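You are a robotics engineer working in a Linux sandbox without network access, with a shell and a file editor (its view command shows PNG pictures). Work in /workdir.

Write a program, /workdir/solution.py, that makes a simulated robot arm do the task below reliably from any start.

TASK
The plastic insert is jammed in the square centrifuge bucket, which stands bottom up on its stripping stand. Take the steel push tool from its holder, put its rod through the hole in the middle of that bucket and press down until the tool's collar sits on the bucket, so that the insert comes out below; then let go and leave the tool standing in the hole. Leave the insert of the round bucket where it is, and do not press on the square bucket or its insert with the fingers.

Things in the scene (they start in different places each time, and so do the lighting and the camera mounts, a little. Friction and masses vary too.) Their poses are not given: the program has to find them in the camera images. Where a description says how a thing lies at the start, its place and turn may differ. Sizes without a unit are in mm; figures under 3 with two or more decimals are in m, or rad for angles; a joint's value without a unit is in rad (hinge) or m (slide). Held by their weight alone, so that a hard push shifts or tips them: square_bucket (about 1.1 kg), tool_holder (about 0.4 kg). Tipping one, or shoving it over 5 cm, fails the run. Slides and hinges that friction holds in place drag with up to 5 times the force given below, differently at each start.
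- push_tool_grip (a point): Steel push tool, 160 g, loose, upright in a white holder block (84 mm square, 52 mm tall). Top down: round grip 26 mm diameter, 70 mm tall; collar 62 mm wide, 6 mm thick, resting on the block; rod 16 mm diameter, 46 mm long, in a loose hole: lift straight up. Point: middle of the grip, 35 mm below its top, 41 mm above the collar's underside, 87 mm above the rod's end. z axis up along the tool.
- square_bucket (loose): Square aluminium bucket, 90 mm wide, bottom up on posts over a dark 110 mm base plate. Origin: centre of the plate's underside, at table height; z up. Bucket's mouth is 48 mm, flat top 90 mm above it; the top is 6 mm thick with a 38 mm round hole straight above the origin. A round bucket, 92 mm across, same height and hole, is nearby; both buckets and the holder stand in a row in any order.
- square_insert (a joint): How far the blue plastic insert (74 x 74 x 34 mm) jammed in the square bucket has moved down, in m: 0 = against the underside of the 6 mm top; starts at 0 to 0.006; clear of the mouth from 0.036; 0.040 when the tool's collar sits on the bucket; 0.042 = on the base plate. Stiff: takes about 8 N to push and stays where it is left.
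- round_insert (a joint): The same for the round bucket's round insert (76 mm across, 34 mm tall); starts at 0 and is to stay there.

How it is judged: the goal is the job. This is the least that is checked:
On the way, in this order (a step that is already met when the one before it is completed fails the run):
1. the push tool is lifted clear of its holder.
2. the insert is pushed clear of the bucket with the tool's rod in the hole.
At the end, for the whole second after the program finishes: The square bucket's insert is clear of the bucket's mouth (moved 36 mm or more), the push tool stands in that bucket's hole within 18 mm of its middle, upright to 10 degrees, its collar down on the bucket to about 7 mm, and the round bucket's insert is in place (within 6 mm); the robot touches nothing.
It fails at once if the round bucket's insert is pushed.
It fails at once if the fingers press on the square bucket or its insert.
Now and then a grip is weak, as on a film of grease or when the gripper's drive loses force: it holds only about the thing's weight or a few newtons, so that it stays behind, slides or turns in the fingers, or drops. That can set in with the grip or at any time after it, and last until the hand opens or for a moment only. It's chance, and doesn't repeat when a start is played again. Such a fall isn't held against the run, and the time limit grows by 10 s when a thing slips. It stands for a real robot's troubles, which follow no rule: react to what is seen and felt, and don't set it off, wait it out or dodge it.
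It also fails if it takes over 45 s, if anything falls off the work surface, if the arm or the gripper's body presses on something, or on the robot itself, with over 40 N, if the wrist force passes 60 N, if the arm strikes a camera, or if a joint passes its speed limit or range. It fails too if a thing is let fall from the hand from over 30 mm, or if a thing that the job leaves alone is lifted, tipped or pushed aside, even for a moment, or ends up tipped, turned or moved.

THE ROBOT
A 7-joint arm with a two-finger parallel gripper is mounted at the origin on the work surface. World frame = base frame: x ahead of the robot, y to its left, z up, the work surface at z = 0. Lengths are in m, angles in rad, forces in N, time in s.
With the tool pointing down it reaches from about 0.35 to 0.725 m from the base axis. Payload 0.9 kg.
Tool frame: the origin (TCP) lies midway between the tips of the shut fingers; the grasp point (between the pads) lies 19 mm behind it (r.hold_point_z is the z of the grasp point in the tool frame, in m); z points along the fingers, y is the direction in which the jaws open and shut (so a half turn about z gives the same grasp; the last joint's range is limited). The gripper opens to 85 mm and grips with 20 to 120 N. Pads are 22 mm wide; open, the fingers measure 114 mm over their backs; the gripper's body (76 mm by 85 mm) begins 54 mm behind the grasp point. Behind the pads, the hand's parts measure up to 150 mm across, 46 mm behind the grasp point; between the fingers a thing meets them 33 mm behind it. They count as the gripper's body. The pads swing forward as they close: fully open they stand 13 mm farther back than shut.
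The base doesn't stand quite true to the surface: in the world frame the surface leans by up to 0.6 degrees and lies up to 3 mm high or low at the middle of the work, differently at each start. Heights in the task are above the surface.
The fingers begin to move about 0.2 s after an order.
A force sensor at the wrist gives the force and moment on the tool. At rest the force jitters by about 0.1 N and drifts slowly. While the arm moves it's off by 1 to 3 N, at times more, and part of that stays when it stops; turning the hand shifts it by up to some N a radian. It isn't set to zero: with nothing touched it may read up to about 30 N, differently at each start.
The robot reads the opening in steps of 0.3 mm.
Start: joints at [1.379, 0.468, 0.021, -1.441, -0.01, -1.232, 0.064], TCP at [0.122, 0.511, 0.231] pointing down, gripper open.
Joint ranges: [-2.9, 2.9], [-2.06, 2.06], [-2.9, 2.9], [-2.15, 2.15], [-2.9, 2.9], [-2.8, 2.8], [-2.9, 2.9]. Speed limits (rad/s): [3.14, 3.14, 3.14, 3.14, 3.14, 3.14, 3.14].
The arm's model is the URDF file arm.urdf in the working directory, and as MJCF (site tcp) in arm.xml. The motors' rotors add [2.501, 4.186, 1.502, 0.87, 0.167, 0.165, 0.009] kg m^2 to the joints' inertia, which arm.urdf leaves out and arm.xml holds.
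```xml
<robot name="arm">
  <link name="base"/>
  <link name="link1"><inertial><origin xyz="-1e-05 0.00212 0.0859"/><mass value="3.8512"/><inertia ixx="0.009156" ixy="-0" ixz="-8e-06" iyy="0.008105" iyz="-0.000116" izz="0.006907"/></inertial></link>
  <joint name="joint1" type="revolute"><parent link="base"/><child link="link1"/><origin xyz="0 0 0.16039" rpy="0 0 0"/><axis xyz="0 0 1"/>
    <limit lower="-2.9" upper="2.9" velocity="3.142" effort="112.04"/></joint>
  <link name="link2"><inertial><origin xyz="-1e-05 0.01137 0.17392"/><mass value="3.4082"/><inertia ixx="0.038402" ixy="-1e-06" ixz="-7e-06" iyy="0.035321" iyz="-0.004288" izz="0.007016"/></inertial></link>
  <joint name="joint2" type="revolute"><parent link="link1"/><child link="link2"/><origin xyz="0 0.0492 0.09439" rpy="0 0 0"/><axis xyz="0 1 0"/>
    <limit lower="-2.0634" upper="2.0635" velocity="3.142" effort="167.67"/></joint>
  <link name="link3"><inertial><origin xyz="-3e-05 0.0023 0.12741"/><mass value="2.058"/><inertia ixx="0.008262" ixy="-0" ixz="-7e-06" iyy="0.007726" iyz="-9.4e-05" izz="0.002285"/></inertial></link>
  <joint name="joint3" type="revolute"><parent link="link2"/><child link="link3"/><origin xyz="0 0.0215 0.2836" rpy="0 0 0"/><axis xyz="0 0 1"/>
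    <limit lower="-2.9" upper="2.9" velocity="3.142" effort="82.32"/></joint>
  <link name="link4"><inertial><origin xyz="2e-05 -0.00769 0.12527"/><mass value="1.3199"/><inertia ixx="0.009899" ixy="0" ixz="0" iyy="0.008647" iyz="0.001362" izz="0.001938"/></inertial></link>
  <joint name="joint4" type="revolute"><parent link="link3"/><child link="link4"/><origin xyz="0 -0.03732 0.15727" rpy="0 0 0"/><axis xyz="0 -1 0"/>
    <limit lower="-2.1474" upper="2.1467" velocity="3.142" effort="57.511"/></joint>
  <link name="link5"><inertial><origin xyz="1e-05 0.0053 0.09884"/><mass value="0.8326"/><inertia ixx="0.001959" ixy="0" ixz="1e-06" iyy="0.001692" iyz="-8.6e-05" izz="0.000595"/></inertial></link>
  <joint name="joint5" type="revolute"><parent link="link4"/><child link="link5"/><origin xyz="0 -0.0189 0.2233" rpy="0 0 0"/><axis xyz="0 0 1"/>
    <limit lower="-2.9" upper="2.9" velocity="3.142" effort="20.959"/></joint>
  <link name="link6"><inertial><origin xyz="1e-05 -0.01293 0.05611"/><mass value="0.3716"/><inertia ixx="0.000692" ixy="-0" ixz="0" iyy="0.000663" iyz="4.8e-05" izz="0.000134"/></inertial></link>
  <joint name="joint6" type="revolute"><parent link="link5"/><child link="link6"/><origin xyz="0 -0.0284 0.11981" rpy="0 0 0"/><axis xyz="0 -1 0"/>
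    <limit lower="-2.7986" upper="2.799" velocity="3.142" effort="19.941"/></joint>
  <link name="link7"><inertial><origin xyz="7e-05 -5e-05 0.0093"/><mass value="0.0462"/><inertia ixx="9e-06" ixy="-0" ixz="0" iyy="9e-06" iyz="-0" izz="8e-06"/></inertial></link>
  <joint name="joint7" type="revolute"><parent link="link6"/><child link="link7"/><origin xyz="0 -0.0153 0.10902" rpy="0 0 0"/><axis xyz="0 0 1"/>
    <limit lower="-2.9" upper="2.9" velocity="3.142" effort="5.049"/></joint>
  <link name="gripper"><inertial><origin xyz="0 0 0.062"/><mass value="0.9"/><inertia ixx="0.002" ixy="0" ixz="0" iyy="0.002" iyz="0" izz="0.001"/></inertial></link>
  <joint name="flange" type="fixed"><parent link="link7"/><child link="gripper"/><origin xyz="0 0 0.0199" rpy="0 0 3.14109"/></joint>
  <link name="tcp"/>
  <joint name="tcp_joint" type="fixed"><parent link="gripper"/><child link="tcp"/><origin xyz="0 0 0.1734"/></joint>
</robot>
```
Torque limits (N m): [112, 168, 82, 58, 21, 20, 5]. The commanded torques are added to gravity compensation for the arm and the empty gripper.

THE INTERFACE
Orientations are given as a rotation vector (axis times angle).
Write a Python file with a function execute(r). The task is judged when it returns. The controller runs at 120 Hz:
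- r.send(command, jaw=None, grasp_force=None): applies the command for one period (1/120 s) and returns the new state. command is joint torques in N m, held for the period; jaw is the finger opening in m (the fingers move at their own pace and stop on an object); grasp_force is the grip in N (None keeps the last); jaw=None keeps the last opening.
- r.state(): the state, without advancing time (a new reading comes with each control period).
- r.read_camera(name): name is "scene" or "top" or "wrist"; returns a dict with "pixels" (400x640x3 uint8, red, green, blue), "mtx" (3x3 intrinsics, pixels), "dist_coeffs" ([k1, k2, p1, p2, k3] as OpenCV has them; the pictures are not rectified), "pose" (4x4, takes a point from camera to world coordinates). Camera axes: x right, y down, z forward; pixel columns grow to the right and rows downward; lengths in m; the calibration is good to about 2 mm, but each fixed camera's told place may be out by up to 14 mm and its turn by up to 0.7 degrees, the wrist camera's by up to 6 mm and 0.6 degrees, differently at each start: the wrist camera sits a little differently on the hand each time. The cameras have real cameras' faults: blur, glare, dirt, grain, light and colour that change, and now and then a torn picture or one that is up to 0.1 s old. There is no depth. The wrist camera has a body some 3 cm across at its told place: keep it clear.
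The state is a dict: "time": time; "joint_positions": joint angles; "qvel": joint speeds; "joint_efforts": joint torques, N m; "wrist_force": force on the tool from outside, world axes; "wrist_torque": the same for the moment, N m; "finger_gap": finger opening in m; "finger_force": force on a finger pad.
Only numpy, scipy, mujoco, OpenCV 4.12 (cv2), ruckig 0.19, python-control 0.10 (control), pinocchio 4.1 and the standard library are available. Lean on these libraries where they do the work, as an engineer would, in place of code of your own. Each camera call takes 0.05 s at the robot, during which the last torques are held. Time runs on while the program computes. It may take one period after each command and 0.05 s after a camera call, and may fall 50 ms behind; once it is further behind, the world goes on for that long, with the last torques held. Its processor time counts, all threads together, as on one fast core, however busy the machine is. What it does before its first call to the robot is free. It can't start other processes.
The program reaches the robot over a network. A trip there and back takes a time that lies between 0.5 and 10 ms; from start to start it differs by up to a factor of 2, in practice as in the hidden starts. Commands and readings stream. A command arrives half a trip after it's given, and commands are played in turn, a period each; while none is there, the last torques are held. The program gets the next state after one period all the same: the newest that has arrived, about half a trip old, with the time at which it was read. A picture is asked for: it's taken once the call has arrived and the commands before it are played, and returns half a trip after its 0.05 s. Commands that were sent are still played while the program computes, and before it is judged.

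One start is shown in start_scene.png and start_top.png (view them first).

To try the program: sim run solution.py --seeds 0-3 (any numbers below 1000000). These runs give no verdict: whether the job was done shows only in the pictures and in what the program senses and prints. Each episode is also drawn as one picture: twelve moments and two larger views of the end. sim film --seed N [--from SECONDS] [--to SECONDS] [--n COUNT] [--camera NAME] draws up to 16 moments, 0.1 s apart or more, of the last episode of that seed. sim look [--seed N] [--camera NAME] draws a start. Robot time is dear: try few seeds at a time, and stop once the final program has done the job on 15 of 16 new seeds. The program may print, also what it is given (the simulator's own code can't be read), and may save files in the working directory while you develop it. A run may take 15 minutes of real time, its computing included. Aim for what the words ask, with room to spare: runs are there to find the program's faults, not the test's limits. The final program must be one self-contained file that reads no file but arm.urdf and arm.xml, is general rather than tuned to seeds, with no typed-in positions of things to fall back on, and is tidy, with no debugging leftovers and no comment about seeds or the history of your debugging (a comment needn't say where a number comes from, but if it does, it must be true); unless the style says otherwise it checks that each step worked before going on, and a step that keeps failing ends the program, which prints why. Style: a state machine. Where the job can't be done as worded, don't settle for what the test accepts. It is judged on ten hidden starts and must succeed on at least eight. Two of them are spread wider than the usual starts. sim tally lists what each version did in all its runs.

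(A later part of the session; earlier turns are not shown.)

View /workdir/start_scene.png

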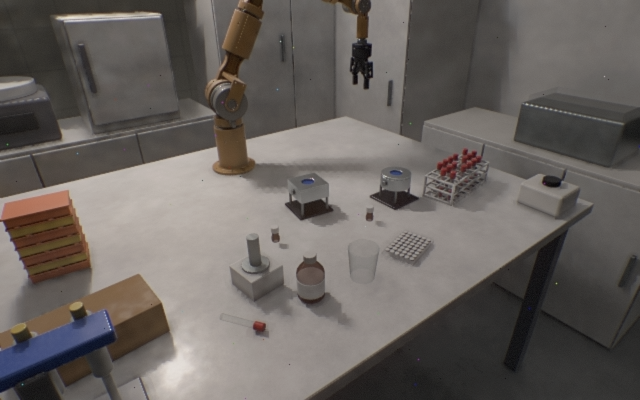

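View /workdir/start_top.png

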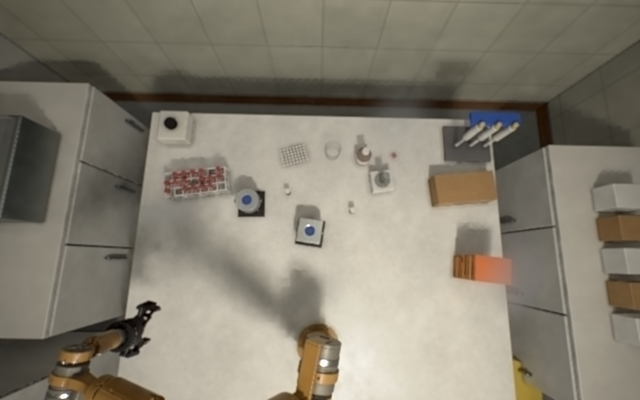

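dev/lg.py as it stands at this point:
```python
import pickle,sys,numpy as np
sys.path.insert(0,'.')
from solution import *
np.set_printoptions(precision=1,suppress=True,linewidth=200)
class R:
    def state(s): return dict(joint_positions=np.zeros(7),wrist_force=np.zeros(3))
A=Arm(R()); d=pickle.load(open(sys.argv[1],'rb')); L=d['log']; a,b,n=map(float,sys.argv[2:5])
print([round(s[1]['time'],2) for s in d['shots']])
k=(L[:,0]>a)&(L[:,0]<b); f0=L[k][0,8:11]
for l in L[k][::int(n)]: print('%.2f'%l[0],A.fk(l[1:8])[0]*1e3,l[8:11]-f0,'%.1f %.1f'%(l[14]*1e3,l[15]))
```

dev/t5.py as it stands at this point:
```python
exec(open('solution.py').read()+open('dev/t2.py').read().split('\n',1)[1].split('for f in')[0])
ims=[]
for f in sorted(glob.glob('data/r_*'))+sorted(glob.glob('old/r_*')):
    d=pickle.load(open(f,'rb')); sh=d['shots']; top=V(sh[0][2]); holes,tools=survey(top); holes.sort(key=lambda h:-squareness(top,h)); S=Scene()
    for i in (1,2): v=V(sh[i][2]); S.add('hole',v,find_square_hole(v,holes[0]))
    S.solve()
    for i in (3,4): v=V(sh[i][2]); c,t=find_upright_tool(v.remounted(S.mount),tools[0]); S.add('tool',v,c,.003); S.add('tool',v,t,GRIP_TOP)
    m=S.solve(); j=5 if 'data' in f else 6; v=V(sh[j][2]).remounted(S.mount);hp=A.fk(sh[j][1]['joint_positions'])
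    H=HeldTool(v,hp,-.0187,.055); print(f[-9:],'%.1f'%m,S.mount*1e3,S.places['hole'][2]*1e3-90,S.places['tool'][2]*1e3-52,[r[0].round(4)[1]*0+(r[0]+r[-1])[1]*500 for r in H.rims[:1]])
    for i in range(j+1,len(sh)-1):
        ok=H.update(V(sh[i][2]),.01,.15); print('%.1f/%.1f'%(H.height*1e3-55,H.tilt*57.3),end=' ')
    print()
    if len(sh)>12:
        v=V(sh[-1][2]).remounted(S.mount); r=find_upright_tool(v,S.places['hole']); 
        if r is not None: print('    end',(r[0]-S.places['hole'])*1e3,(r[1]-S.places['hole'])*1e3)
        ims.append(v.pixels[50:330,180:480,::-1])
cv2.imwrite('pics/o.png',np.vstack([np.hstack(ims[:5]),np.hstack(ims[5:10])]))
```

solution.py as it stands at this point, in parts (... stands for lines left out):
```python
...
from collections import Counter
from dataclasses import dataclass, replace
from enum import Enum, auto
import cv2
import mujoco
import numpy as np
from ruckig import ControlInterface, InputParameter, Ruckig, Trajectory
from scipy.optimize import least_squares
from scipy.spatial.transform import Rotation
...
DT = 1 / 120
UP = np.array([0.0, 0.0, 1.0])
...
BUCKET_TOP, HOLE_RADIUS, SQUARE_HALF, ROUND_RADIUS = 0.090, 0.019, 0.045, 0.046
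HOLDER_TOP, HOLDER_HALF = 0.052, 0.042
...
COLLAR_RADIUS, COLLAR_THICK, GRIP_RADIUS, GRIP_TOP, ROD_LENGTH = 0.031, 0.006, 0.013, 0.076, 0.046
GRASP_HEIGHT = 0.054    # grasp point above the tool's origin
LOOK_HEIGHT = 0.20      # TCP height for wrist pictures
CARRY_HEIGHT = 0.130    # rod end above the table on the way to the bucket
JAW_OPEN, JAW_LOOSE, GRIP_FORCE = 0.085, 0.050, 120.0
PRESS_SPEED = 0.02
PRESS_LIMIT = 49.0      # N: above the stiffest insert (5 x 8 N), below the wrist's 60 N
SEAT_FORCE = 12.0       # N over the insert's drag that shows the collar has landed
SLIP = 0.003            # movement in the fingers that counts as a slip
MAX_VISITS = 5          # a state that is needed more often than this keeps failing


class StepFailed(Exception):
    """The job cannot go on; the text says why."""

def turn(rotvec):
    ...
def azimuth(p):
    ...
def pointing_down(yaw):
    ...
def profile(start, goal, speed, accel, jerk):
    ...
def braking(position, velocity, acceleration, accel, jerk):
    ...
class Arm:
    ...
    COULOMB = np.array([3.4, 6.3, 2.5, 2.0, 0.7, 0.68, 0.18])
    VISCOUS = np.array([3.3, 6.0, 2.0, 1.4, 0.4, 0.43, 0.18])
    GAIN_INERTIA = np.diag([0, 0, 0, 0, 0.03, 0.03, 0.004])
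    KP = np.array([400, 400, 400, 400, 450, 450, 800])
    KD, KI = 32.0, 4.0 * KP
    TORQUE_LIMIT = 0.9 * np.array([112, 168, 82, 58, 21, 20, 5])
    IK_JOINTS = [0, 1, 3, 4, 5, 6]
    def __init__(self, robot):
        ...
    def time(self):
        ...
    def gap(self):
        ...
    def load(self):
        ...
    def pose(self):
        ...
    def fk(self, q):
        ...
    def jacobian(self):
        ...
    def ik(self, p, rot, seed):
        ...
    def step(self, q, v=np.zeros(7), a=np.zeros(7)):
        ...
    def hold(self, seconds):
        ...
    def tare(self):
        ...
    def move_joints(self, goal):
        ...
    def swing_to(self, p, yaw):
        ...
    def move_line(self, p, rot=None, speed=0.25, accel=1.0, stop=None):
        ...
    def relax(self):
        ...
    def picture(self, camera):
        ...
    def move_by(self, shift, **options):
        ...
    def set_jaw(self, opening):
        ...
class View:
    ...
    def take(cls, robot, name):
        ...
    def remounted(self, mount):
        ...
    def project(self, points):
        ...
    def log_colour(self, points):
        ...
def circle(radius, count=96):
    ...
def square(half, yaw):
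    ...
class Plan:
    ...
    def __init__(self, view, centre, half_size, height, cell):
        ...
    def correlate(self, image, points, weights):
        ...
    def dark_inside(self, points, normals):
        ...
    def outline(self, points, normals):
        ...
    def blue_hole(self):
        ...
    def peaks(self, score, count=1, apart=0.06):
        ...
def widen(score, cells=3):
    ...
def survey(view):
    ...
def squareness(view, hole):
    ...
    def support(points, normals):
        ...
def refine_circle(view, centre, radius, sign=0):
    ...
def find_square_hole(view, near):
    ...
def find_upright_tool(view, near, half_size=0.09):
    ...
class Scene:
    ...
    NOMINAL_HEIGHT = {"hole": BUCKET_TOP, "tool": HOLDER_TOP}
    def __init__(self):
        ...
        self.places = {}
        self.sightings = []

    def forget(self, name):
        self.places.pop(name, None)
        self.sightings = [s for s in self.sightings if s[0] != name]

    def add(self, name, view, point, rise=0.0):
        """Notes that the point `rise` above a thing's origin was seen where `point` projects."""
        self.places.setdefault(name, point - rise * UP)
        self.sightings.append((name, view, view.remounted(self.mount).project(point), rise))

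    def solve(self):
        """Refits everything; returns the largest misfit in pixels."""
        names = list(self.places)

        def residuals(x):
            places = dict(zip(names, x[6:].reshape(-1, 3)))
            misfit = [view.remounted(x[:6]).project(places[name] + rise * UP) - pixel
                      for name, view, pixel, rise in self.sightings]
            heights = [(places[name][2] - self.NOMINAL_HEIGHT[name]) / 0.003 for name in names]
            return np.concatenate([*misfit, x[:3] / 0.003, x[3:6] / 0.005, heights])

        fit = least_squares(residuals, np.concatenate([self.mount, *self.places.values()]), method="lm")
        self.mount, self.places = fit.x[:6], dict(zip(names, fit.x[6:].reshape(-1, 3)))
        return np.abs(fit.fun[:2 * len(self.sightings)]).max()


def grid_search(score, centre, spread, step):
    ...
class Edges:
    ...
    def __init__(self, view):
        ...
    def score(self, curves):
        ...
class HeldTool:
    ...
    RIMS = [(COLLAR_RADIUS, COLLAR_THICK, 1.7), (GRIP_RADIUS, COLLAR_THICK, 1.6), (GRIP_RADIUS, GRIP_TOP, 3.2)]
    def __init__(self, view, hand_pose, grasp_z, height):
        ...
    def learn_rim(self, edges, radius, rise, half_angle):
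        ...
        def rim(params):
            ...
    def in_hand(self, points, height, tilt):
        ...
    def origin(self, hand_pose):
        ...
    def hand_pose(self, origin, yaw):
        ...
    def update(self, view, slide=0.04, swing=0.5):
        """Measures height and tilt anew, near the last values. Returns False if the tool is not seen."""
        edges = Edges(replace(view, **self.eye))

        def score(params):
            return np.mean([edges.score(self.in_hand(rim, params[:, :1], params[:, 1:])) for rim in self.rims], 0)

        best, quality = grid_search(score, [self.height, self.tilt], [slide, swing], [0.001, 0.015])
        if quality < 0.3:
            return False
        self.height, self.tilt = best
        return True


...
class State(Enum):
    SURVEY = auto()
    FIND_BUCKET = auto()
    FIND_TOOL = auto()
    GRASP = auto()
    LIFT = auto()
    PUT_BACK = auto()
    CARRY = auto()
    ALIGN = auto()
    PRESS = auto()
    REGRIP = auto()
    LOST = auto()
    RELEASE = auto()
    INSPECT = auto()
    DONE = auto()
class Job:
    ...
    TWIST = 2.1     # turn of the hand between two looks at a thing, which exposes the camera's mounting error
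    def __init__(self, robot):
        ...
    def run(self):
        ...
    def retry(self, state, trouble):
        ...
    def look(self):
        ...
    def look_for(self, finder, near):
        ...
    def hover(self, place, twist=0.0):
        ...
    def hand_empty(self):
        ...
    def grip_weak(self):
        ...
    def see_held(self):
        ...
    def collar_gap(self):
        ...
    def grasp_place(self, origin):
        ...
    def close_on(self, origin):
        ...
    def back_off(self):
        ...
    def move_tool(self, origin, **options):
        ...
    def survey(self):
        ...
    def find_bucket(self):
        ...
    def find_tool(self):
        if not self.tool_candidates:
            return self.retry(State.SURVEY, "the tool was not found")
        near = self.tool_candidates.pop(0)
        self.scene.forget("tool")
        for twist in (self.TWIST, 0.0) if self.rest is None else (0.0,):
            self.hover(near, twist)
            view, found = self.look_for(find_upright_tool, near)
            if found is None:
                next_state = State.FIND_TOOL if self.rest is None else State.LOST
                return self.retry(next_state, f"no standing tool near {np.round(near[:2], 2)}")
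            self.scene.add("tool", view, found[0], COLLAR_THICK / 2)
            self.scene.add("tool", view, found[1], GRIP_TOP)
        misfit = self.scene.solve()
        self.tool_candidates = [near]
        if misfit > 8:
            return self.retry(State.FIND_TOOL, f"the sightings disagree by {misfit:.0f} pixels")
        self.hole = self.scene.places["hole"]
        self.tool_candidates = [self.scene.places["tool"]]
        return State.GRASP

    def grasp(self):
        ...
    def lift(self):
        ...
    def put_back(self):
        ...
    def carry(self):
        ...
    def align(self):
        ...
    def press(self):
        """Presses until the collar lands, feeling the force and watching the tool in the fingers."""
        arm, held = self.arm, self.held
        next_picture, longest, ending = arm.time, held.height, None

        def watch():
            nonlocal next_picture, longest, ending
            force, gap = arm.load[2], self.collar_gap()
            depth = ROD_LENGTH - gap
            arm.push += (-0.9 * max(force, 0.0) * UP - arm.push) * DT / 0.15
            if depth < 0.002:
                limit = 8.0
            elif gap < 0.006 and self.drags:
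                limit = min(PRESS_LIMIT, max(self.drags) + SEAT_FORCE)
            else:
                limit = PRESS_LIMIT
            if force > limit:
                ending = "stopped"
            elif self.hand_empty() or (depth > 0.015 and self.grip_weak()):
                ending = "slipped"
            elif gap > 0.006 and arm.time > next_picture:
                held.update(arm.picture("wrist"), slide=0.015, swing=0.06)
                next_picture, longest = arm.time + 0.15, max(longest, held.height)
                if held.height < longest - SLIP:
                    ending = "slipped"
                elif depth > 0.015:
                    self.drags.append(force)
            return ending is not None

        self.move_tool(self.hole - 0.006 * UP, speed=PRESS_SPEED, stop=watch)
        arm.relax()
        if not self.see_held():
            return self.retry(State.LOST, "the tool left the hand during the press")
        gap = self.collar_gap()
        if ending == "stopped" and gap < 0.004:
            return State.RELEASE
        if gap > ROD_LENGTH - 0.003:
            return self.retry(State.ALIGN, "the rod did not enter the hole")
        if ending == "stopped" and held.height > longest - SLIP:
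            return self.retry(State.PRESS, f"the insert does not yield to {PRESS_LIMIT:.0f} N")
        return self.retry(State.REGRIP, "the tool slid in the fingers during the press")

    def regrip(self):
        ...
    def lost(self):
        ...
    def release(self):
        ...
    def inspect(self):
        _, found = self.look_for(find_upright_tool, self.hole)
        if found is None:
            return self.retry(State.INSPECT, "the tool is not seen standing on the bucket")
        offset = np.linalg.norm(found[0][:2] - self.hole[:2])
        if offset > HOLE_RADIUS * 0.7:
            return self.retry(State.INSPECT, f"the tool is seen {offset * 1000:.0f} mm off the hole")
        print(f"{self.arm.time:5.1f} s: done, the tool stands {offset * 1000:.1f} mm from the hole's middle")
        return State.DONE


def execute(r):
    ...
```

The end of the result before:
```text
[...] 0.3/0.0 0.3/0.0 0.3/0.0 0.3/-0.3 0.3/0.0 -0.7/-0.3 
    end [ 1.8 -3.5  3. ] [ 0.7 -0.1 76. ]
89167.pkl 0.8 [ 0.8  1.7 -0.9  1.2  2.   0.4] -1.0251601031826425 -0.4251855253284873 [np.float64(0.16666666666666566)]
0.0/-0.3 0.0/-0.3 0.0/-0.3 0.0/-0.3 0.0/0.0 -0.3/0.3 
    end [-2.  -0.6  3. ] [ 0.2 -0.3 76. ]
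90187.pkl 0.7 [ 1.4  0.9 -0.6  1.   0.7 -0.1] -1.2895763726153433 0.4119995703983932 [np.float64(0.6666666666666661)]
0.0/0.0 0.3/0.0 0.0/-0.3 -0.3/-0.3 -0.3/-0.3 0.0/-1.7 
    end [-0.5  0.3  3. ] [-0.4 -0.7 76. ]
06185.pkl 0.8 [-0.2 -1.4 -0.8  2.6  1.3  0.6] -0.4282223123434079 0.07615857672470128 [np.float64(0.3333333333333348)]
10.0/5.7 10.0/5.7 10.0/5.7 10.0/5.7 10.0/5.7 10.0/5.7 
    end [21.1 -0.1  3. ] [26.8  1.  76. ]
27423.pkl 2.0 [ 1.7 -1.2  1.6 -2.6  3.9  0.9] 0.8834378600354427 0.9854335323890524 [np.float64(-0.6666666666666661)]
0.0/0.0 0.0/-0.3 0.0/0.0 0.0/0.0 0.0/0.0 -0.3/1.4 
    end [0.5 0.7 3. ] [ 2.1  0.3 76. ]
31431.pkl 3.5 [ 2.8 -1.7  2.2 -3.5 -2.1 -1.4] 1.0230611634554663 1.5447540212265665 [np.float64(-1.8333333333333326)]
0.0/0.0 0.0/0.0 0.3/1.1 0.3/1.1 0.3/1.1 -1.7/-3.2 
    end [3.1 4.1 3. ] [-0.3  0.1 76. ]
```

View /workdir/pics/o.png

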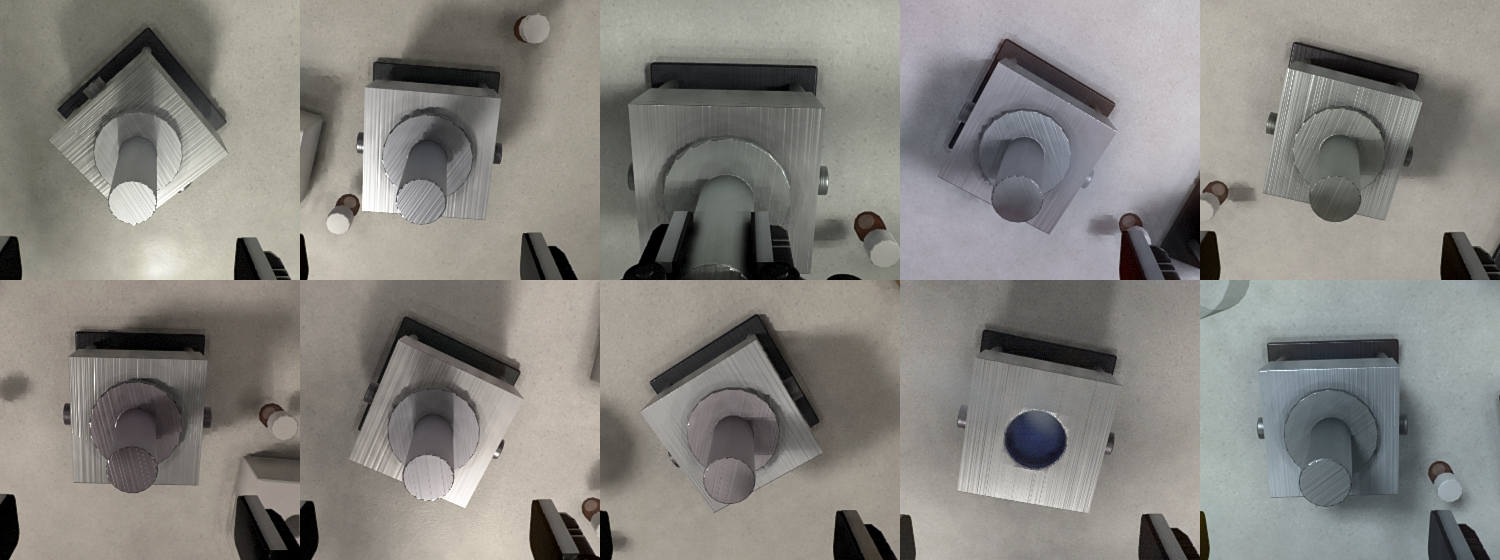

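```bash
cd /workdir; python - <<'E'
s=open('solution.py').read()
def rep(a,b):
    global s
    assert s.count(a)==1,a
    s=s.replace(a,b)
rep('''    def add(self, name, view, point, rise=0.0):
        """Notes that the point `rise` above a thing's origin was seen where `point` projects."""''','''    def add(self, name, view, point, rise=0.0, weight=1.0):
        """Notes that the point `rise` above a thing's origin was seen where `point` projects."""''')
rep(".project(point), rise))",".project(point), rise, weight))")
rep('''[view.remounted(x[:6]).project(places[name] + rise * UP) - pixel
                      for name, view, pixel, rise in''','''[weight * (view.remounted(x[:6]).project(places[name] + rise * UP) - pixel)
                      for name, view, pixel, rise, weight in''')
rep('''found[0], COLLAR_THICK / 2)''','''found[0], COLLAR_THICK / 2, weight=0.25)     # its shadow blurs the collar's edge''')
rep('returns the largest misfit in pixels','returns the largest weighted misfit in pixels')
rep('''        self.height, self.tilt = best
        return True''','''        if quality > score(np.array([[self.height, self.tilt]]))[0] + 0.08:     # smaller gains are noise
            self.height, self.tilt = best
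        return True''')
rep("SLIP = 0.003 ","SEAT_ZONE = 0.008       # how near the bucket the collar must be for that\nSLIP = 0.004 ")
rep("elif gap < 0.006 and self.drags","elif gap < SEAT_ZONE and self.drags")
rep("elif depth > 0.015:\n","elif depth > 0.015 and gap > SEAT_ZONE:\n")
rep('''        gap = self.collar_gap()
        if ending == "stopped" and gap < 0.004:
            return State.RELEASE
        if gap > ROD_LENGTH - 0.003:
            return self.retry(State.ALIGN, "the rod did not enter the hole")
        if ending == "stopped" and held.height > longest - SLIP:
            return self.retry(State.PRESS, f"the insert does not yield to {PRESS_LIMIT:.0f} N")
        return self.retry(State.REGRIP, "the tool slid in the fingers during the press")
''','''        gap = self.collar_gap()
        if gap > ROD_LENGTH - 0.003:
            return self.retry(State.ALIGN, "the rod did not enter the hole")
        if ending != "stopped" or held.height < longest - SLIP:
            return self.retry(State.REGRIP, "the grip gave way during the press")
        if gap > SEAT_ZONE:
            return self.retry(State.PRESS, f"the insert does not yield to {PRESS_LIMIT:.0f} N")
        return State.RELEASE
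''')
rep('''        _, found = self.look_for(find_upright_tool, self.hole)
        if found is None:
''','''        view, found = self.look_for(find_upright_tool, self.hole)
        if found is None or find_square_hole(view.remounted(self.scene.mount), self.hole) is not None:
''')
rep("found[0][:2] - self.hole[:2]","found[1][:2] - self.hole[:2]")
open('solution.py','w').write(s)
E
sed -i "s/S.add('tool',v,c,.003)/S.add('tool',v,c,.003,.25)/" dev/t5.py; python dev/t5.py | cut -c1-150; mv data/r_* old/;  cat solution.py dev/rec.py > dev/try.py; sim run dev/try.py --seeds 17-22 | grep -v drawn
```

```text
15287.pkl 1.2 [-1.2 -2.1  0.3  0.9 -2.  -0.3] -0.3162141281857629 1.227227714005565 [np.float64(-1.3333333333333321)]
0.0/0.0 0.0/0.0 1.3/1.7 1.3/1.7 1.3/1.7 1.3/1.7 1.3/1.7 1.3/1.7 1.3/1.7 1.3/1.7 1.3/1.7 1.3/1.7 1.3/1.7 1.3/1.7 1.3/1.7 1.3/1.7 
    end [-3.5 -2.7  3. ] [-1.9 -0.9 76. ]
22371.pkl 0.5 [ 4.5 -1.9  0.4  1.1  2.8 -0.1] 0.5010296292871317 0.46471168861292966 [np.float64(2.0000000000000018)]
0.0/0.0 0.0/0.0 0.0/0.0 2.0/-1.1 2.0/-1.1 2.0/-1.1 2.0/-1.1 2.0/-1.1 2.0/-1.1 2.0/-1.1 2.0/-1.1 2.0/-1.1 2.0/-1.1 2.0/-1.1 2.0/-1.1 2.0/-1.1 
    end [ 3.6 -2.9  3. ] [ 1.1 -0.2 76. ]
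23939.pkl 1.6 [-1.2  0.8  0.1 -0.8 -1.1 -0.1] -0.0743180376533985 -0.08733062822254567 [np.float64(2.1666666666666674)]
0.0/0.0 
28039.pkl 0.4 [ 1.9  0.7 -0.  -0.3  1.7  0.1] -0.3340542287137964 0.0842281046526665 [np.float64(0.6666666666666661)]
0.0/0.0 0.0/0.0 0.0/0.0 0.0/0.0 0.0/0.0 0.0/0.0 0.0/0.0 0.7/0.3 0.7/0.3 0.7/0.3 0.7/0.3 0.7/0.3 0.7/0.3 0.7/0.3 0.7/0.3 
    end [1.2 3.1 3. ] [-1.6  0.1 76. ]
53754.pkl 0.6 [ 5.9  0.6 -0.1  0.7  4.4  0. ] 1.7988485232288838 -2.1173639633173096 [np.float64(-0.3333333333333348)]
0.0/0.0 0.0/0.0 0.0/0.0 0.7/-0.9 0.7/-0.9 0.7/-0.9 0.7/-0.9 0.7/-0.9 0.7/-0.9 0.7/-0.9 0.7/-0.9 0.7/-0.9 0.7/-0.9 0.7/-0.9 0.7/-0.9 0.7/-0.9 
    end [-0.3  0.8  3. ] [ 0.7  0.5 76. ]
61332.pkl 0.2 [-1.8 -0.   0.1 -0.3 -1.5 -0.1] -1.259805821120196 1.3545865298793984 [np.float64(-0.6666666666666661)]
0.0/0.0 0.0/0.0 0.0/0.0 0.0/0.0 0.0/0.0 0.0/0.0 0.0/0.0 0.0/0.0 0.0/0.0 0.0/0.0 0.0/0.0 0.0/0.0 0.0/0.0 0.0/0.0 0.0/0.0 0.0/0.0 
    end [ 1.1 -4.   3. ] [-1.4 -0.2 76. ]
71738.pkl 0.4 [ 0.1 -1.4 -0.2  1.4  0.2  0.1] 0.829825513621941 -0.5830972817083975 [np.float64(0.16666666666666566)]
0.0/0.0 
79682.pkl 0.2 [ 1.9 -3.5  0.1  2.5  1.1  0. ] 0.6760307038525326 0.5695979382033514 [np.float64(-2.4999999999999987)]
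0.0/0.0 0.0/0.0 
88893.pkl 0.2 [-0.4  4.9 -0.1 -3.1 -0.3 -0.2] -0.18109433531742525 -1.4820084838684409 [np.float64(2.666666666666666)]
0.0/0.0 0.0/0.0 0.0/0.0 0.0/0.0 0.0/0.0 0.0/0.0 
    end [ 1.5 -3.5  3. ] [ 0.8 -0.2 76. ]
89167.pkl 0.4 [ 1.   1.5 -0.1 -0.7  0.7 -0. ] -0.2518098358033427 -0.33111110949103306 [np.float64(0.16666666666666566)]
0.0/0.0 0.0/0.0 0.0/0.0 0.0/0.0 0.0/0.0 0.0/0.0 
    end [-2.  -0.5  3. ] [ 0.6 -0.2 76. ]
90187.pkl 0.3 [ 1.3  0.8  0.  -0.5  1.  -0. ] -0.6305851783775864 0.42002447315699953 [np.float64(0.5000000000000004)]
0.0/0.0 0.0/0.0 0.0/0.0 0.0/0.0 0.0/0.0 0.0/-1.4 
    end [-0.3  0.4  3. ] [-0.1 -0.7 76. ]
06185.pkl 0.3 [-0.1 -1.5 -0.1  1.2  0.1  0.1] 0.13045060601032787 0.2963172184429297 [np.float64(0.3333333333333348)]
9.7/5.4 9.7/5.4 9.7/5.4 9.7/5.4 9.7/5.4 9.7/5.4 
    end [21.  -0.1  3. ] [27.  1. 76.]
27423.pkl 0.9 [ 2.3 -1.   0.4  0.2  1.5 -0. ] -0.2231772907907299 0.9039755802793508 [np.float64(-0.5000000000000004)]
0.0/0.0 0.0/0.0 0.0/0.0 0.0/0.0 0.0/0.0 -0.3/1.4 
    end [0.6 0.7 3. ] [ 1.7  0.2 76. ]
31431.pkl 1.4 [ 2.5 -1.1  0.5  0.1  0.8 -0.3] 0.07077949755496604 0.7028621329347828 [np.float64(-1.8333333333333326)]
0.0/0.0 0.0/0.0 0.0/0.0 0.0/0.0 0.0/0.0 -1.7/-3.2 
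    end [2.8 3.2 3. ] [-1.  -0.4 76. ]
seed 17: ran (19.06 s, 0.26 s of it while the program computed)
  peaks (forces smoothed over 0.04 s; joint_speed as a share of its limit): {'wrist_N': 21.88, 'joint_speed': 0.71}
  printed:
       [dev] gap 2.4 mm, drag 11.2, height 54.7 tilt 0.0
     17.7 s: done, the tool stands 2.1 mm from the hole's middle
    data/r_1799218588344.pkl
seed 18: ran (18.82 s, 0.3 s of it while the program computed)
  peaks (forces smoothed over 0.04 s; joint_speed as a share of its limit): {'wrist_N': 21.8, 'joint_speed': 0.71}
  printed:
       [dev] gap 1.2 mm, drag 11.3, height 54.7 tilt 0.0
     17.5 s: done, the tool stands 1.0 mm from the hole's middle
    data/r_1799218587582.pkl
seed 19: ran (19.32 s, 0.26 s of it while the program computed)
  peaks (forces smoothed over 0.04 s; joint_speed as a share of its limit): {'wrist_N': 21.91, 'joint_speed': 0.71}
  printed:
       [dev] gap 0.8 mm, drag 11.2, height 54.7 tilt 0.0
     17.9 s: done, the tool stands 0.7 mm from the hole's middle
    data/r_1799218588493.pkl
seed 20: ran (18.96 s, 0.28 s of it while the program computed)
  peaks (forces smoothed over 0.04 s; joint_speed as a share of its limit): {'wrist_N': 22.04, 'joint_speed': 0.71}
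  printed:
       [dev] gap 0.5 mm, drag 11.4, height 54.0 tilt -0.6
     17.6 s: done, the tool stands 1.6 mm from the hole's middle
    data/r_1799218587890.pkl
seed 21: ran (17.98 s, 0.08 s of it while the program computed)
  peaks (forces smoothed over 0.04 s; joint_speed as a share of its limit): {'wrist_N': 20.57, 'joint_speed': 0.71}
  printed:
       [dev] gap 1.4 mm, drag 11.3, height 54.7 tilt 0.0
     16.6 s: done, the tool stands 1.2 mm from the hole's middle
    data/r_1799218610192.pkl
seed 22: ran (18.37 s, 0.1 s of it while the program computed)
  peaks (forces smoothed over 0.04 s; joint_speed as a share of its limit): {'wrist_N': 19.84, 'joint_speed': 0.71}
  printed:
       [dev] gap 0.9 mm, drag 11.2, height 54.7 tilt 0.0
     17.0 s: done, the tool stands 1.0 mm from the hole's middle
    data/r_1799218610669.pkl
6 run
```

```bash
cd /workdir; cat > dev/inject.py <<'E'

_step = Arm.step
INJ = dict(on=None, done=False, job=None, t=None)
def _wrap(name):
    f = getattr(Job, name)
    def g(self):
        if INJ['on'] is None: INJ['on'] = self.arm.time + DELAY
        return f(self)
    setattr(Job, name, g)
_wrap(WHEN)
def _inj(self, *a):
    if INJ['on'] is not None and not INJ['done'] and self.time > INJ['on']:
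        if self.jaw > 0.03 or self.time > INJ['on'] + LAST: INJ['done'] = True
        else:
            if self.gap > LOOSE - 0.001 and INJ['t'] is None: INJ['t'] = self.time
            self.jaw = LOOSE; _step(self, *a); self.jaw = 0.0
            if HIDE: self.state = dict(self.state, finger_force=117.)
            return
    _step(self, *a)
Arm.step = _inj
E
cat > dev/lostpics.py <<'E'

def _lost(self):
    p = self.arm.pose()[0]; self.back_off(); self.arm.hold(1.0)
    self.arm.swing_to(np.r_[p[:2]*.95, .28], azimuth(p)); self.look()
    self.arm.move_joints(self.home); self.arm.picture('top'); self.arm.picture('scene'); raise StepFailed('lost')
Job.lost = _lost
E
mk(){ (cat solution.py; echo "WHEN,DELAY,LAST,LOOSE,HIDE=$2"; cat dev/inject.py $3 dev/rec.py) > dev/$1.py; }
mv data/r_* old/
mk i_lift "'lift',-1,99,0.0262,True"; mk i_press "'press',0.7,99,0.0262,True"; mk i_drop "'carry',0.3,0.45,0.03,False" dev/lostpics.py
sim run dev/i_lift.py --seeds 23; sim run dev/i_press.py --seeds 24-25; sim run dev/i_drop.py --seeds 26-29
```

```text
seed 23: ran (38.2 s, 0.12 s of it while the program computed)
  peaks (forces smoothed over 0.04 s; joint_speed as a share of its limit): {'wrist_N': 28.95, 'joint_speed': 0.7}
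  printed:
      8.9 s: the tool slid in the fingers -> PUT_BACK
     14.0 s: the grip lost its force -> PUT_BACK
     18.8 s: the grip lost its force -> PUT_BACK
     23.4 s: the grip lost its force -> PUT_BACK
       [dev] gap -1.8 mm, drag 11.3, height 54.6 tilt 0.0
     36.8 s: done, the tool stands 1.3 mm from the hole's middle
    data/r_1799218694478.pkl
seed 23 drawn, picture: /workdir/pics/film_32_23.png
1 run
seed 24: ran (20.74 s, 0.07 s of it while the program computed)
  peaks (forces smoothed over 0.04 s; joint_speed as a share of its limit): {'wrist_N': 19.95, 'joint_speed': 0.71}
  printed:
     13.9 s: the grip gave way during the press -> REGRIP
       [dev] gap 1.0 mm, drag 9.6, height 54.2 tilt 0.0
     19.4 s: done, the tool stands 0.7 mm from the hole's middle
    data/r_1799218730759.pkl
seed 25: ran (24.73 s, 0.08 s of it while the program computed)
  peaks (forces smoothed over 0.04 s; joint_speed as a share of its limit): {'wrist_N': 20.5, 'joint_speed': 0.71}
  printed:
      8.3 s: the grip lost its force -> PUT_BACK
     17.8 s: the grip gave way during the press -> REGRIP
       [dev] gap -0.9 mm, drag 9.8, height 54.0 tilt 0.0
     23.4 s: done, the tool stands 3.8 mm from the hole's middle
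    data/r_1799218736725.pkl
seed 24 drawn, picture: /workdir/pics/film_34_24.png
seed 25 drawn, picture: /workdir/pics/film_34_25.png
2 run
seed 26: ran (17.42 s, 0.2 s of it while the program computed)
  peaks (forces smoothed over 0.04 s; joint_speed as a share of its limit): {'wrist_N': 13.01, 'joint_speed': 0.71}
  printed:
     11.7 s: the tool left the hand on the way -> LOST
     16.1 s: giving up: lost
    data/r_1799218763369.pkl
seed 27: ran (16.82 s, 0.18 s of it while the program computed)
  peaks (forces smoothed over 0.04 s; joint_speed as a share of its limit): {'wrist_N': 21.27, 'joint_speed': 0.7}
  printed:
     11.3 s: the tool left the hand on the way -> LOST
     15.5 s: giving up: lost
    data/r_1799218761859.pkl
seed 28: ran (22.02 s, 0.24 s of it while the program computed)
  peaks (forces smoothed over 0.04 s; joint_speed as a share of its limit): {'wrist_N': 49.21, 'joint_speed': 0.71}
  printed:
      9.2 s: the hand met something on its way to the grip -> FIND_TOOL
     11.2 s: no standing tool near [ 0.6  -0.08] -> FIND_TOOL
     11.2 s: the tool was not found -> SURVEY
     18.7 s: the hand met something on its way to the grip -> FIND_TOOL
     20.7 s: no standing tool near [ 0.6  -0.08] -> FIND_TOOL
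     20.7 s: giving up: FIND_TOOL keeps failing: no standing tool near [ 0.6  -0.08]
    data/r_1799218766131.pkl
seed 29: ran (26.07 s, 0.3 s of it while the program computed)
  peaks (forces smoothed over 0.04 s; joint_speed as a share of its limit): {'wrist_N': 15.11, 'joint_speed': 0.71}
  printed:
      8.2 s: the grip lost its force -> PUT_BACK
     12.9 s: the grip lost its force -> PUT_BACK
     20.6 s: the tool left the hand on the way -> LOST
     24.7 s: giving up: lost
    data/r_1799218771829.pkl
seed 26 drawn, picture: /workdir/pics/film_38_26.png
seed 27 drawn, picture: /workdir/pics/film_38_27.png
seed 28 drawn, picture: /workdir/pics/film_38_28.png
seed 29 drawn, picture: /workdir/pics/film_38_29.png
4 run
```

```bash
cd /workdir; python dev/lg.py data/r_1799218694478.pkl 12.4 15.2 7; python dev/lg.py data/r_1799218771829.pkl 7.5 9.2 7;python dev/lg.py data/r_1799218771829.pkl 12.2 13.4 7; python dev/lg.py data/r_1799218766131.pkl 5.5 9 10
python - <<'E'
import pickle,cv2,numpy as np
d=pickle.load(open('data/r_1799218766131.pkl','rb'))
im=[s[2]['pixels'][...,::-1] for s in d['shots']]
cv2.imwrite('pics/o.png',np.vstack([np.hstack(im[0:3]),np.hstack(im[3:6])]))
E
```

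View /workdir/pics/o.png

```text
[0.06, 1.57, 3.11, 4.29, 5.83, 8.27, 8.92, 9.32, 11.3, 13.74, 14.46, 16.37, 18.8, 19.11, 20.99, 23.43, 23.77, 25.68, 28.11, 28.76, 29.73, 31.34, 32.04, 32.19, 32.4, 32.62, 32.84, 33.07, 33.28, 33.49, 33.71, 33.92, 34.14, 34.37, 35.17, 36.83]
12.41 [489.8 -82.  101.1] [0. 0. 0.] 85.0 0.0
12.47 [489.8 -82.   93.3] [-0.6  0.5 -0.6] 85.0 0.0
12.53 [489.8 -82.   88.8] [-0.2  0.5 -1. ] 85.0 0.0
12.58 [489.9 -82.   87.6] [-0.5  0.9 -0.7] 85.0 0.0
12.64 [489.9 -82.   87.6] [-0.5  0.6 -0.3] 85.0 0.0
12.70 [489.9 -82.   87.7] [-0.5  0.7 -0.4] 85.0 0.0
12.76 [489.9 -82.   87.7] [-0.4  0.8 -0.2] 85.0 0.0
12.82 [489.9 -82.   87.7] [-0.6  0.9 -0.4] 85.0 0.0
12.88 [489.9 -82.   87.7] [-0.4  0.6 -0.5] 85.0 0.0
12.93 [489.9 -82.   87.7] [-0.6  0.8 -0.4] 85.0 0.0
12.99 [489.9 -82.   87.7] [-0.3  0.7 -0.5] 78.4 0.0
13.05 [489.9 -82.   87.7] [-0.5  0.9 -0.5] 70.4 0.0
13.11 [489.9 -82.   87.7] [-0.5  0.8 -0.4] 62.1 0.0
13.17 [489.9 -82.   87.7] [-0.5  1.  -0.6] 53.5 0.0
13.22 [489.9 -82.   87.7] [-0.2  1.  -0.5] 44.7 0.0
13.28 [489.9 -82.   87.7] [-0.2  0.9 -0.3] 35.6 0.0
13.34 [489.9 -82.   87.7] [-0.3  0.6 -0.3] 26.5 0.0
13.40 [490.1 -82.   87.9] [-4.2  2.2 19.3] 23.2 116.4
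13.46 [490.1 -82.   87.9] [-3.8  2.2 19.6] 23.2 116.4
13.52 [490.1 -82.   87.9] [-3.6  2.  19.5] 23.2 116.4
13.57 [490.1 -82.   87.9] [-3.7  2.  19.4] 23.2 116.4
13.63 [490.1 -82.   87.9] [-3.8  2.1 19.3] 23.2 116.4
13.76 [490.1 -82.   87.9] [-3.9  2.2 19.5] 23.2 116.4
13.82 [490.  -82.   88.1] [ 0.   0.3 -2.1] 22.9 116.5
13.88 [489.4 -81.9  89.9] [-0.3  0.3 -3.4] 23.5 90.1
13.93 [489.1 -81.8  95.7] [-0.8  0.8 -0.8] 24.8 20.5
13.99 [489.  -81.8  97.5] [-1.   1.2 -3.8] 24.8 17.1
14.05 [489.  -81.8  97.5] [-1.3  1.  -2.9] 23.2 118.7
14.11 [489.5 -81.9  95.6] [-0.5  0.7 -1.4] 22.9 117.5
14.17 [489.8 -81.9  91.6] [-0.6  2.5  6.9] 22.9 118.8
14.22 [489.9 -81.9  91.5] [-4.8  3.7 20.9] 22.9 120.5
14.28 [489.9 -81.9  91.5] [-3.1  2.4 13.3] 22.9 119.6
14.34 [489.9 -81.9  91.5] [-3.2  2.5 13.3] 22.9 119.6
14.47 [489.9 -81.9  91.5] [-3.4  2.3 13.2] 22.9 119.6
14.53 [489.9 -81.9  91.5] [-2.9  2.4 12.7] 22.9 119.5
14.58 [489.9 -81.9  91.5] [-2.7  2.5 12.8] 22.9 119.5
14.64 [489.9 -81.9  91.5] [-3.   2.6 13. ] 22.9 119.5
14.70 [490.1 -81.9  91.3] [-0.9  0.6 -0.8] 26.5 0.0
14.76 [490.7 -81.9  91. ] [-1.1  1.2 -0.9] 35.1 0.0
14.82 [490.8 -82.   90.9] [-0.6  0.7 -0.1] 43.9 0.0
14.88 [490.7 -81.9  90.8] [-0.5  0.5 -0.4] 52.4 0.0
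14.93 [490.6 -81.9  90.7] [-0.5  0.9 -0.4] 61.0 0.0
14.99 [490.5 -81.9  90.6] [-0.4  0.7 -0.5] 69.3 0.0
15.05 [490.5 -81.9  90.6] [-0.5  0.4 -0.7] 77.3 0.0
15.11 [490.4 -81.9  90.5] [-0.6  0.6 -0.4] 84.2 0.0
15.17 [490.4 -81.9  90.5] [-0.3  0.7 -0.4] 85.0 0.0
[0.06, 1.37, 2.91, 4.22, 5.75, 8.17, 8.5, 10.5, 12.94, 13.28, 15.28, 17.71, 18.36, 19.38, 23.47, 24.65, 24.7]
7.51 [584.9 -81.8  90.4] [0. 0. 0.] 67.1 0.0
7.57 [584.9 -81.8  90.4] [0.3 0.1 0.2] 58.5 0.0
7.62 [584.9 -81.8  90.4] [ 0.2 -0.1 -0. ] 50.0 0.0
7.68 [584.9 -81.8  90.4] [0.3 0.2 0.1] 40.8 0.0
7.74 [584.9 -81.8  90.4] [0.2 0.3 0.2] 31.7 0.0
7.80 [585.1 -81.9  90.7] [-0.1 -1.4 12.1] 23.2 109.6
7.86 [585.2 -81.9  90.7] [-1.5  0.2 13.9] 23.2 116.7
7.92 [585.2 -81.9  90.7] [-1.3  0.5 14. ] 23.2 116.7
7.97 [585.2 -81.9  90.7] [-1.3  0.6 14. ] 23.2 116.7
8.03 [585.2 -81.9  90.6] [ 0.4 -0.7  5.2] 23.2 116.9
8.09 [585.1 -81.8  90.5] [ 0.2 -0.2 -0.6] 24.8 20.6
8.21 [585.1 -81.8  90.5] [-0.1  0.6 -0.2] 25.1 3.1
8.27 [585.1 -81.8  90.5] [ 0.2  0.6 -0.3] 25.1 3.1
8.32 [585.1 -81.8  90.5] [ 0.3  0.3 -0.1] 25.1 3.1
8.38 [585.1 -81.8  90.5] [ 0.2  0.5 -0.3] 25.1 3.1
8.44 [585.1 -81.8  90.5] [ 0.2  0.2 -0.1] 25.1 3.1
8.62 [585.1 -81.8  90.5] [ 0.2  0.4 -0.3] 25.1 3.1
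8.68 [585.1 -81.8  90.5] [ 0.4  0.4 -0.1] 25.1 3.1
8.73 [585.1 -81.8  90.5] [0.3 0.4 0.3] 25.1 3.1
8.79 [585.  -81.8  90.3] [ 0.3  0.1 -0. ] 27.6 0.0
8.85 [585.  -81.8  90.2] [ 0.4 -0.   0.3] 36.2 0.0
8.91 [585.  -81.8  90.2] [0.  0.2 0.3] 44.7 0.0
8.97 [585.  -81.8  90.2] [-0.1  0.2  0.2] 53.3 0.0
9.03 [585.  -81.8  90.2] [0.2 0.1 0.2] 61.8 0.0
9.08 [585.  -81.8  90.2] [0.3 0.2 0.1] 70.1 0.0
9.14 [585.  -81.8  90.2] [0.2 0.1 0.2] 78.1 0.0
[0.06, 1.37, 2.91, 4.22, 5.75, 8.17, 8.5, 10.5, 12.94, 13.28, 15.28, 17.71, 18.36, 19.38, 23.47, 24.65, 24.7]
12.21 [583.  -80.1  87.7] [0. 0. 0.] 76.2 0.0
12.27 [583.  -80.1  87.7] [-0.2 -0.3  0.1] 68.2 0.0
12.32 [583.  -80.1  87.7] [ 0.1 -0.   0.1] 59.9 0.0
12.38 [583.  -80.1  87.7] [ 0.  -0.  -0.1] 51.1 0.0
12.44 [583.  -80.1  87.7] [-0.1 -0.   0.1] 42.2 0.0
12.50 [583.  -80.1  87.7] [-0.1 -0.2  0.3] 33.1 0.0
12.56 [583.1 -80.1  87.9] [-4.2  2.1 16.4] 24.0 61.3
12.62 [583.3 -80.2  88.1] [-2.3  1.  14.9] 23.2 116.6
12.68 [583.3 -80.2  88.1] [-2.1  1.3 15.1] 23.2 116.7
12.73 [583.4 -80.2  88. ] [ 1.4 -1.7  5.7] 23.2 117.2
12.79 [583.3 -80.2  87.9] [0.5 0.4 3.6] 23.2 117.0
12.85 [583.1 -80.3  87.8] [ 0.3 -0.2 -1.1] 24.8 15.6
12.97 [583.1 -80.3  87.8] [-0.1 -0.1 -0.3] 25.1 7.7
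13.03 [583.1 -80.3  87.8] [ 0.  -0.1 -0.2] 25.1 7.7
13.09 [583.1 -80.3  87.8] [ 0.1 -0.1 -0.3] 25.1 7.7
13.15 [583.1 -80.3  87.8] [-0.  -0.2 -0.2] 25.1 7.7
13.21 [583.1 -80.3  87.8] [-0.1 -0.2 -0.5] 25.1 7.7
13.39 [583.1 -80.3  87.8] [ 0.1 -0.  -0.5] 25.1 7.7
[0.06, 2.13, 3.67, 4.78, 6.32, 6.53, 10.77, 10.97, 11.18, 12.72, 14.46, 15.99, 20.23, 20.45, 20.66]
5.51 [534.3 -18.1 200. ] [0. 0. 0.] 85.0 0.0
5.59 [534.3 -18.  200. ] [-0.6  0.9 -0.4] 85.0 0.0
5.67 [534.3 -18.  200. ] [-0.7  1.   0.2] 85.0 0.0
5.76 [534.1 -18.  199.9] [-1.   1.5 -0.8] 85.0 0.0
5.84 [534.  -18.  199.7] [-1.1  0.8  0.2] 85.0 0.0
5.92 [533.9 -18.  199.9] [-1.4  0.6 -0.6] 85.0 0.0
6.01 [533.9 -18.  200. ] [-1.2  0.9 -0.3] 85.0 0.0
6.09 [533.9 -18.  200. ] [-0.9  1.1 -0.1] 85.0 0.0
6.17 [533.9 -18.  200. ] [-0.8  0.8 -0.3] 85.0 0.0
6.26 [533.9 -18.  200. ] [-0.9  0.6 -0.3] 85.0 0.0
6.40 [533.9 -18.  200. ] [-1.   1.  -0.2] 85.0 0.0
6.54 [533.9 -18.  200. ] [-1.   1.  -0.2] 85.0 0.0
6.62 [534.3 -18.2 199.4] [-1.8  1.9  0.8] 85.0 0.0
6.71 [539.3 -22.5 194.4] [-1.1  1.8  0.5] 85.0 0.0
6.79 [549.2 -31.5 185.9] [-1.   0.1  0.5] 85.0 0.0
6.88 [562.3 -43.3 174.8] [-1.   0.6 -0.8] 85.0 0.0
6.96 [575.4 -55.1 163.7] [-1.1  1.5 -0.3] 85.0 0.0
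7.04 [587.9 -66.3 153.1] [-0.6  0.7 -0.7] 85.0 0.0
7.12 [596.9 -74.  145.7] [-0.8  0.4 -0.9] 85.0 0.0
7.21 [601.2 -77.8 142.1] [-0.5  0.8 -0.4] 85.0 0.0
7.29 [601.9 -78.4 141.5] [-1.2  1.1 -0.1] 85.0 0.0
7.38 [601.9 -78.4 141.5] [-1.3  1.  -0.2] 85.0 0.0
7.46 [601.9 -78.4 141.3] [-0.5  1.1  0.8] 85.0 0.0
7.54 [601.5 -78.4 135.4] [-1.3  0.7  0.9] 85.0 0.0
7.62 [601.4 -78.3 123.4] [-1.6  0.7  0.2] 85.0 0.0
7.71 [601.4 -78.4 111. ] [-2.   1.1 -0.1] 85.0 0.0
7.79 [601.6 -78.4  98.8] [-0.8  1.   0.2] 85.0 0.0
7.88 [601.6 -78.4  86.3] [-2.   0.5  0.2] 85.0 0.0
7.96 [602.3 -78.7  79.8] [-7.9  8.2 37.3] 85.0 18.9
8.04 [602.4 -78.6  79.9] [-4.9  5.6 25.4] 85.0 13.0
8.12 [602.4 -78.6  79.9] [-5.1  5.7 24.5] 85.0 12.3
8.21 [602.4 -78.6  79.9] [-5.1  5.8 24.6] 85.0 12.3
8.29 [602.3 -78.6  79.8] [-5.5  6.  27.9] 85.0 13.8
8.38 [602.2 -78.6  79.8] [-5.4  7.  31.4] 85.0 15.8
8.46 [602.1 -78.6  79.8] [-6.   7.4 34.3] 85.0 17.3
8.54 [602.  -78.4  80.4] [-1.5  0.5 -1.3] 85.0 0.0
8.62 [601.2 -78.7  87.3] [-1.   0.5 -2.8] 85.0 0.0
8.71 [600.4 -78.7 106.4] [-1.3  0.4 -0.5] 85.0 0.0
8.79 [600.8 -78.8 129.4] [-1.1  0.9 -0.6] 85.0 0.0
8.88 [601.2 -78.8 151.8] [-1.1  1.3  0.2] 85.0 0.0
8.96 [601.5 -78.8 172.8] [-1.5  1.7  0.8] 85.0 0.0
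```

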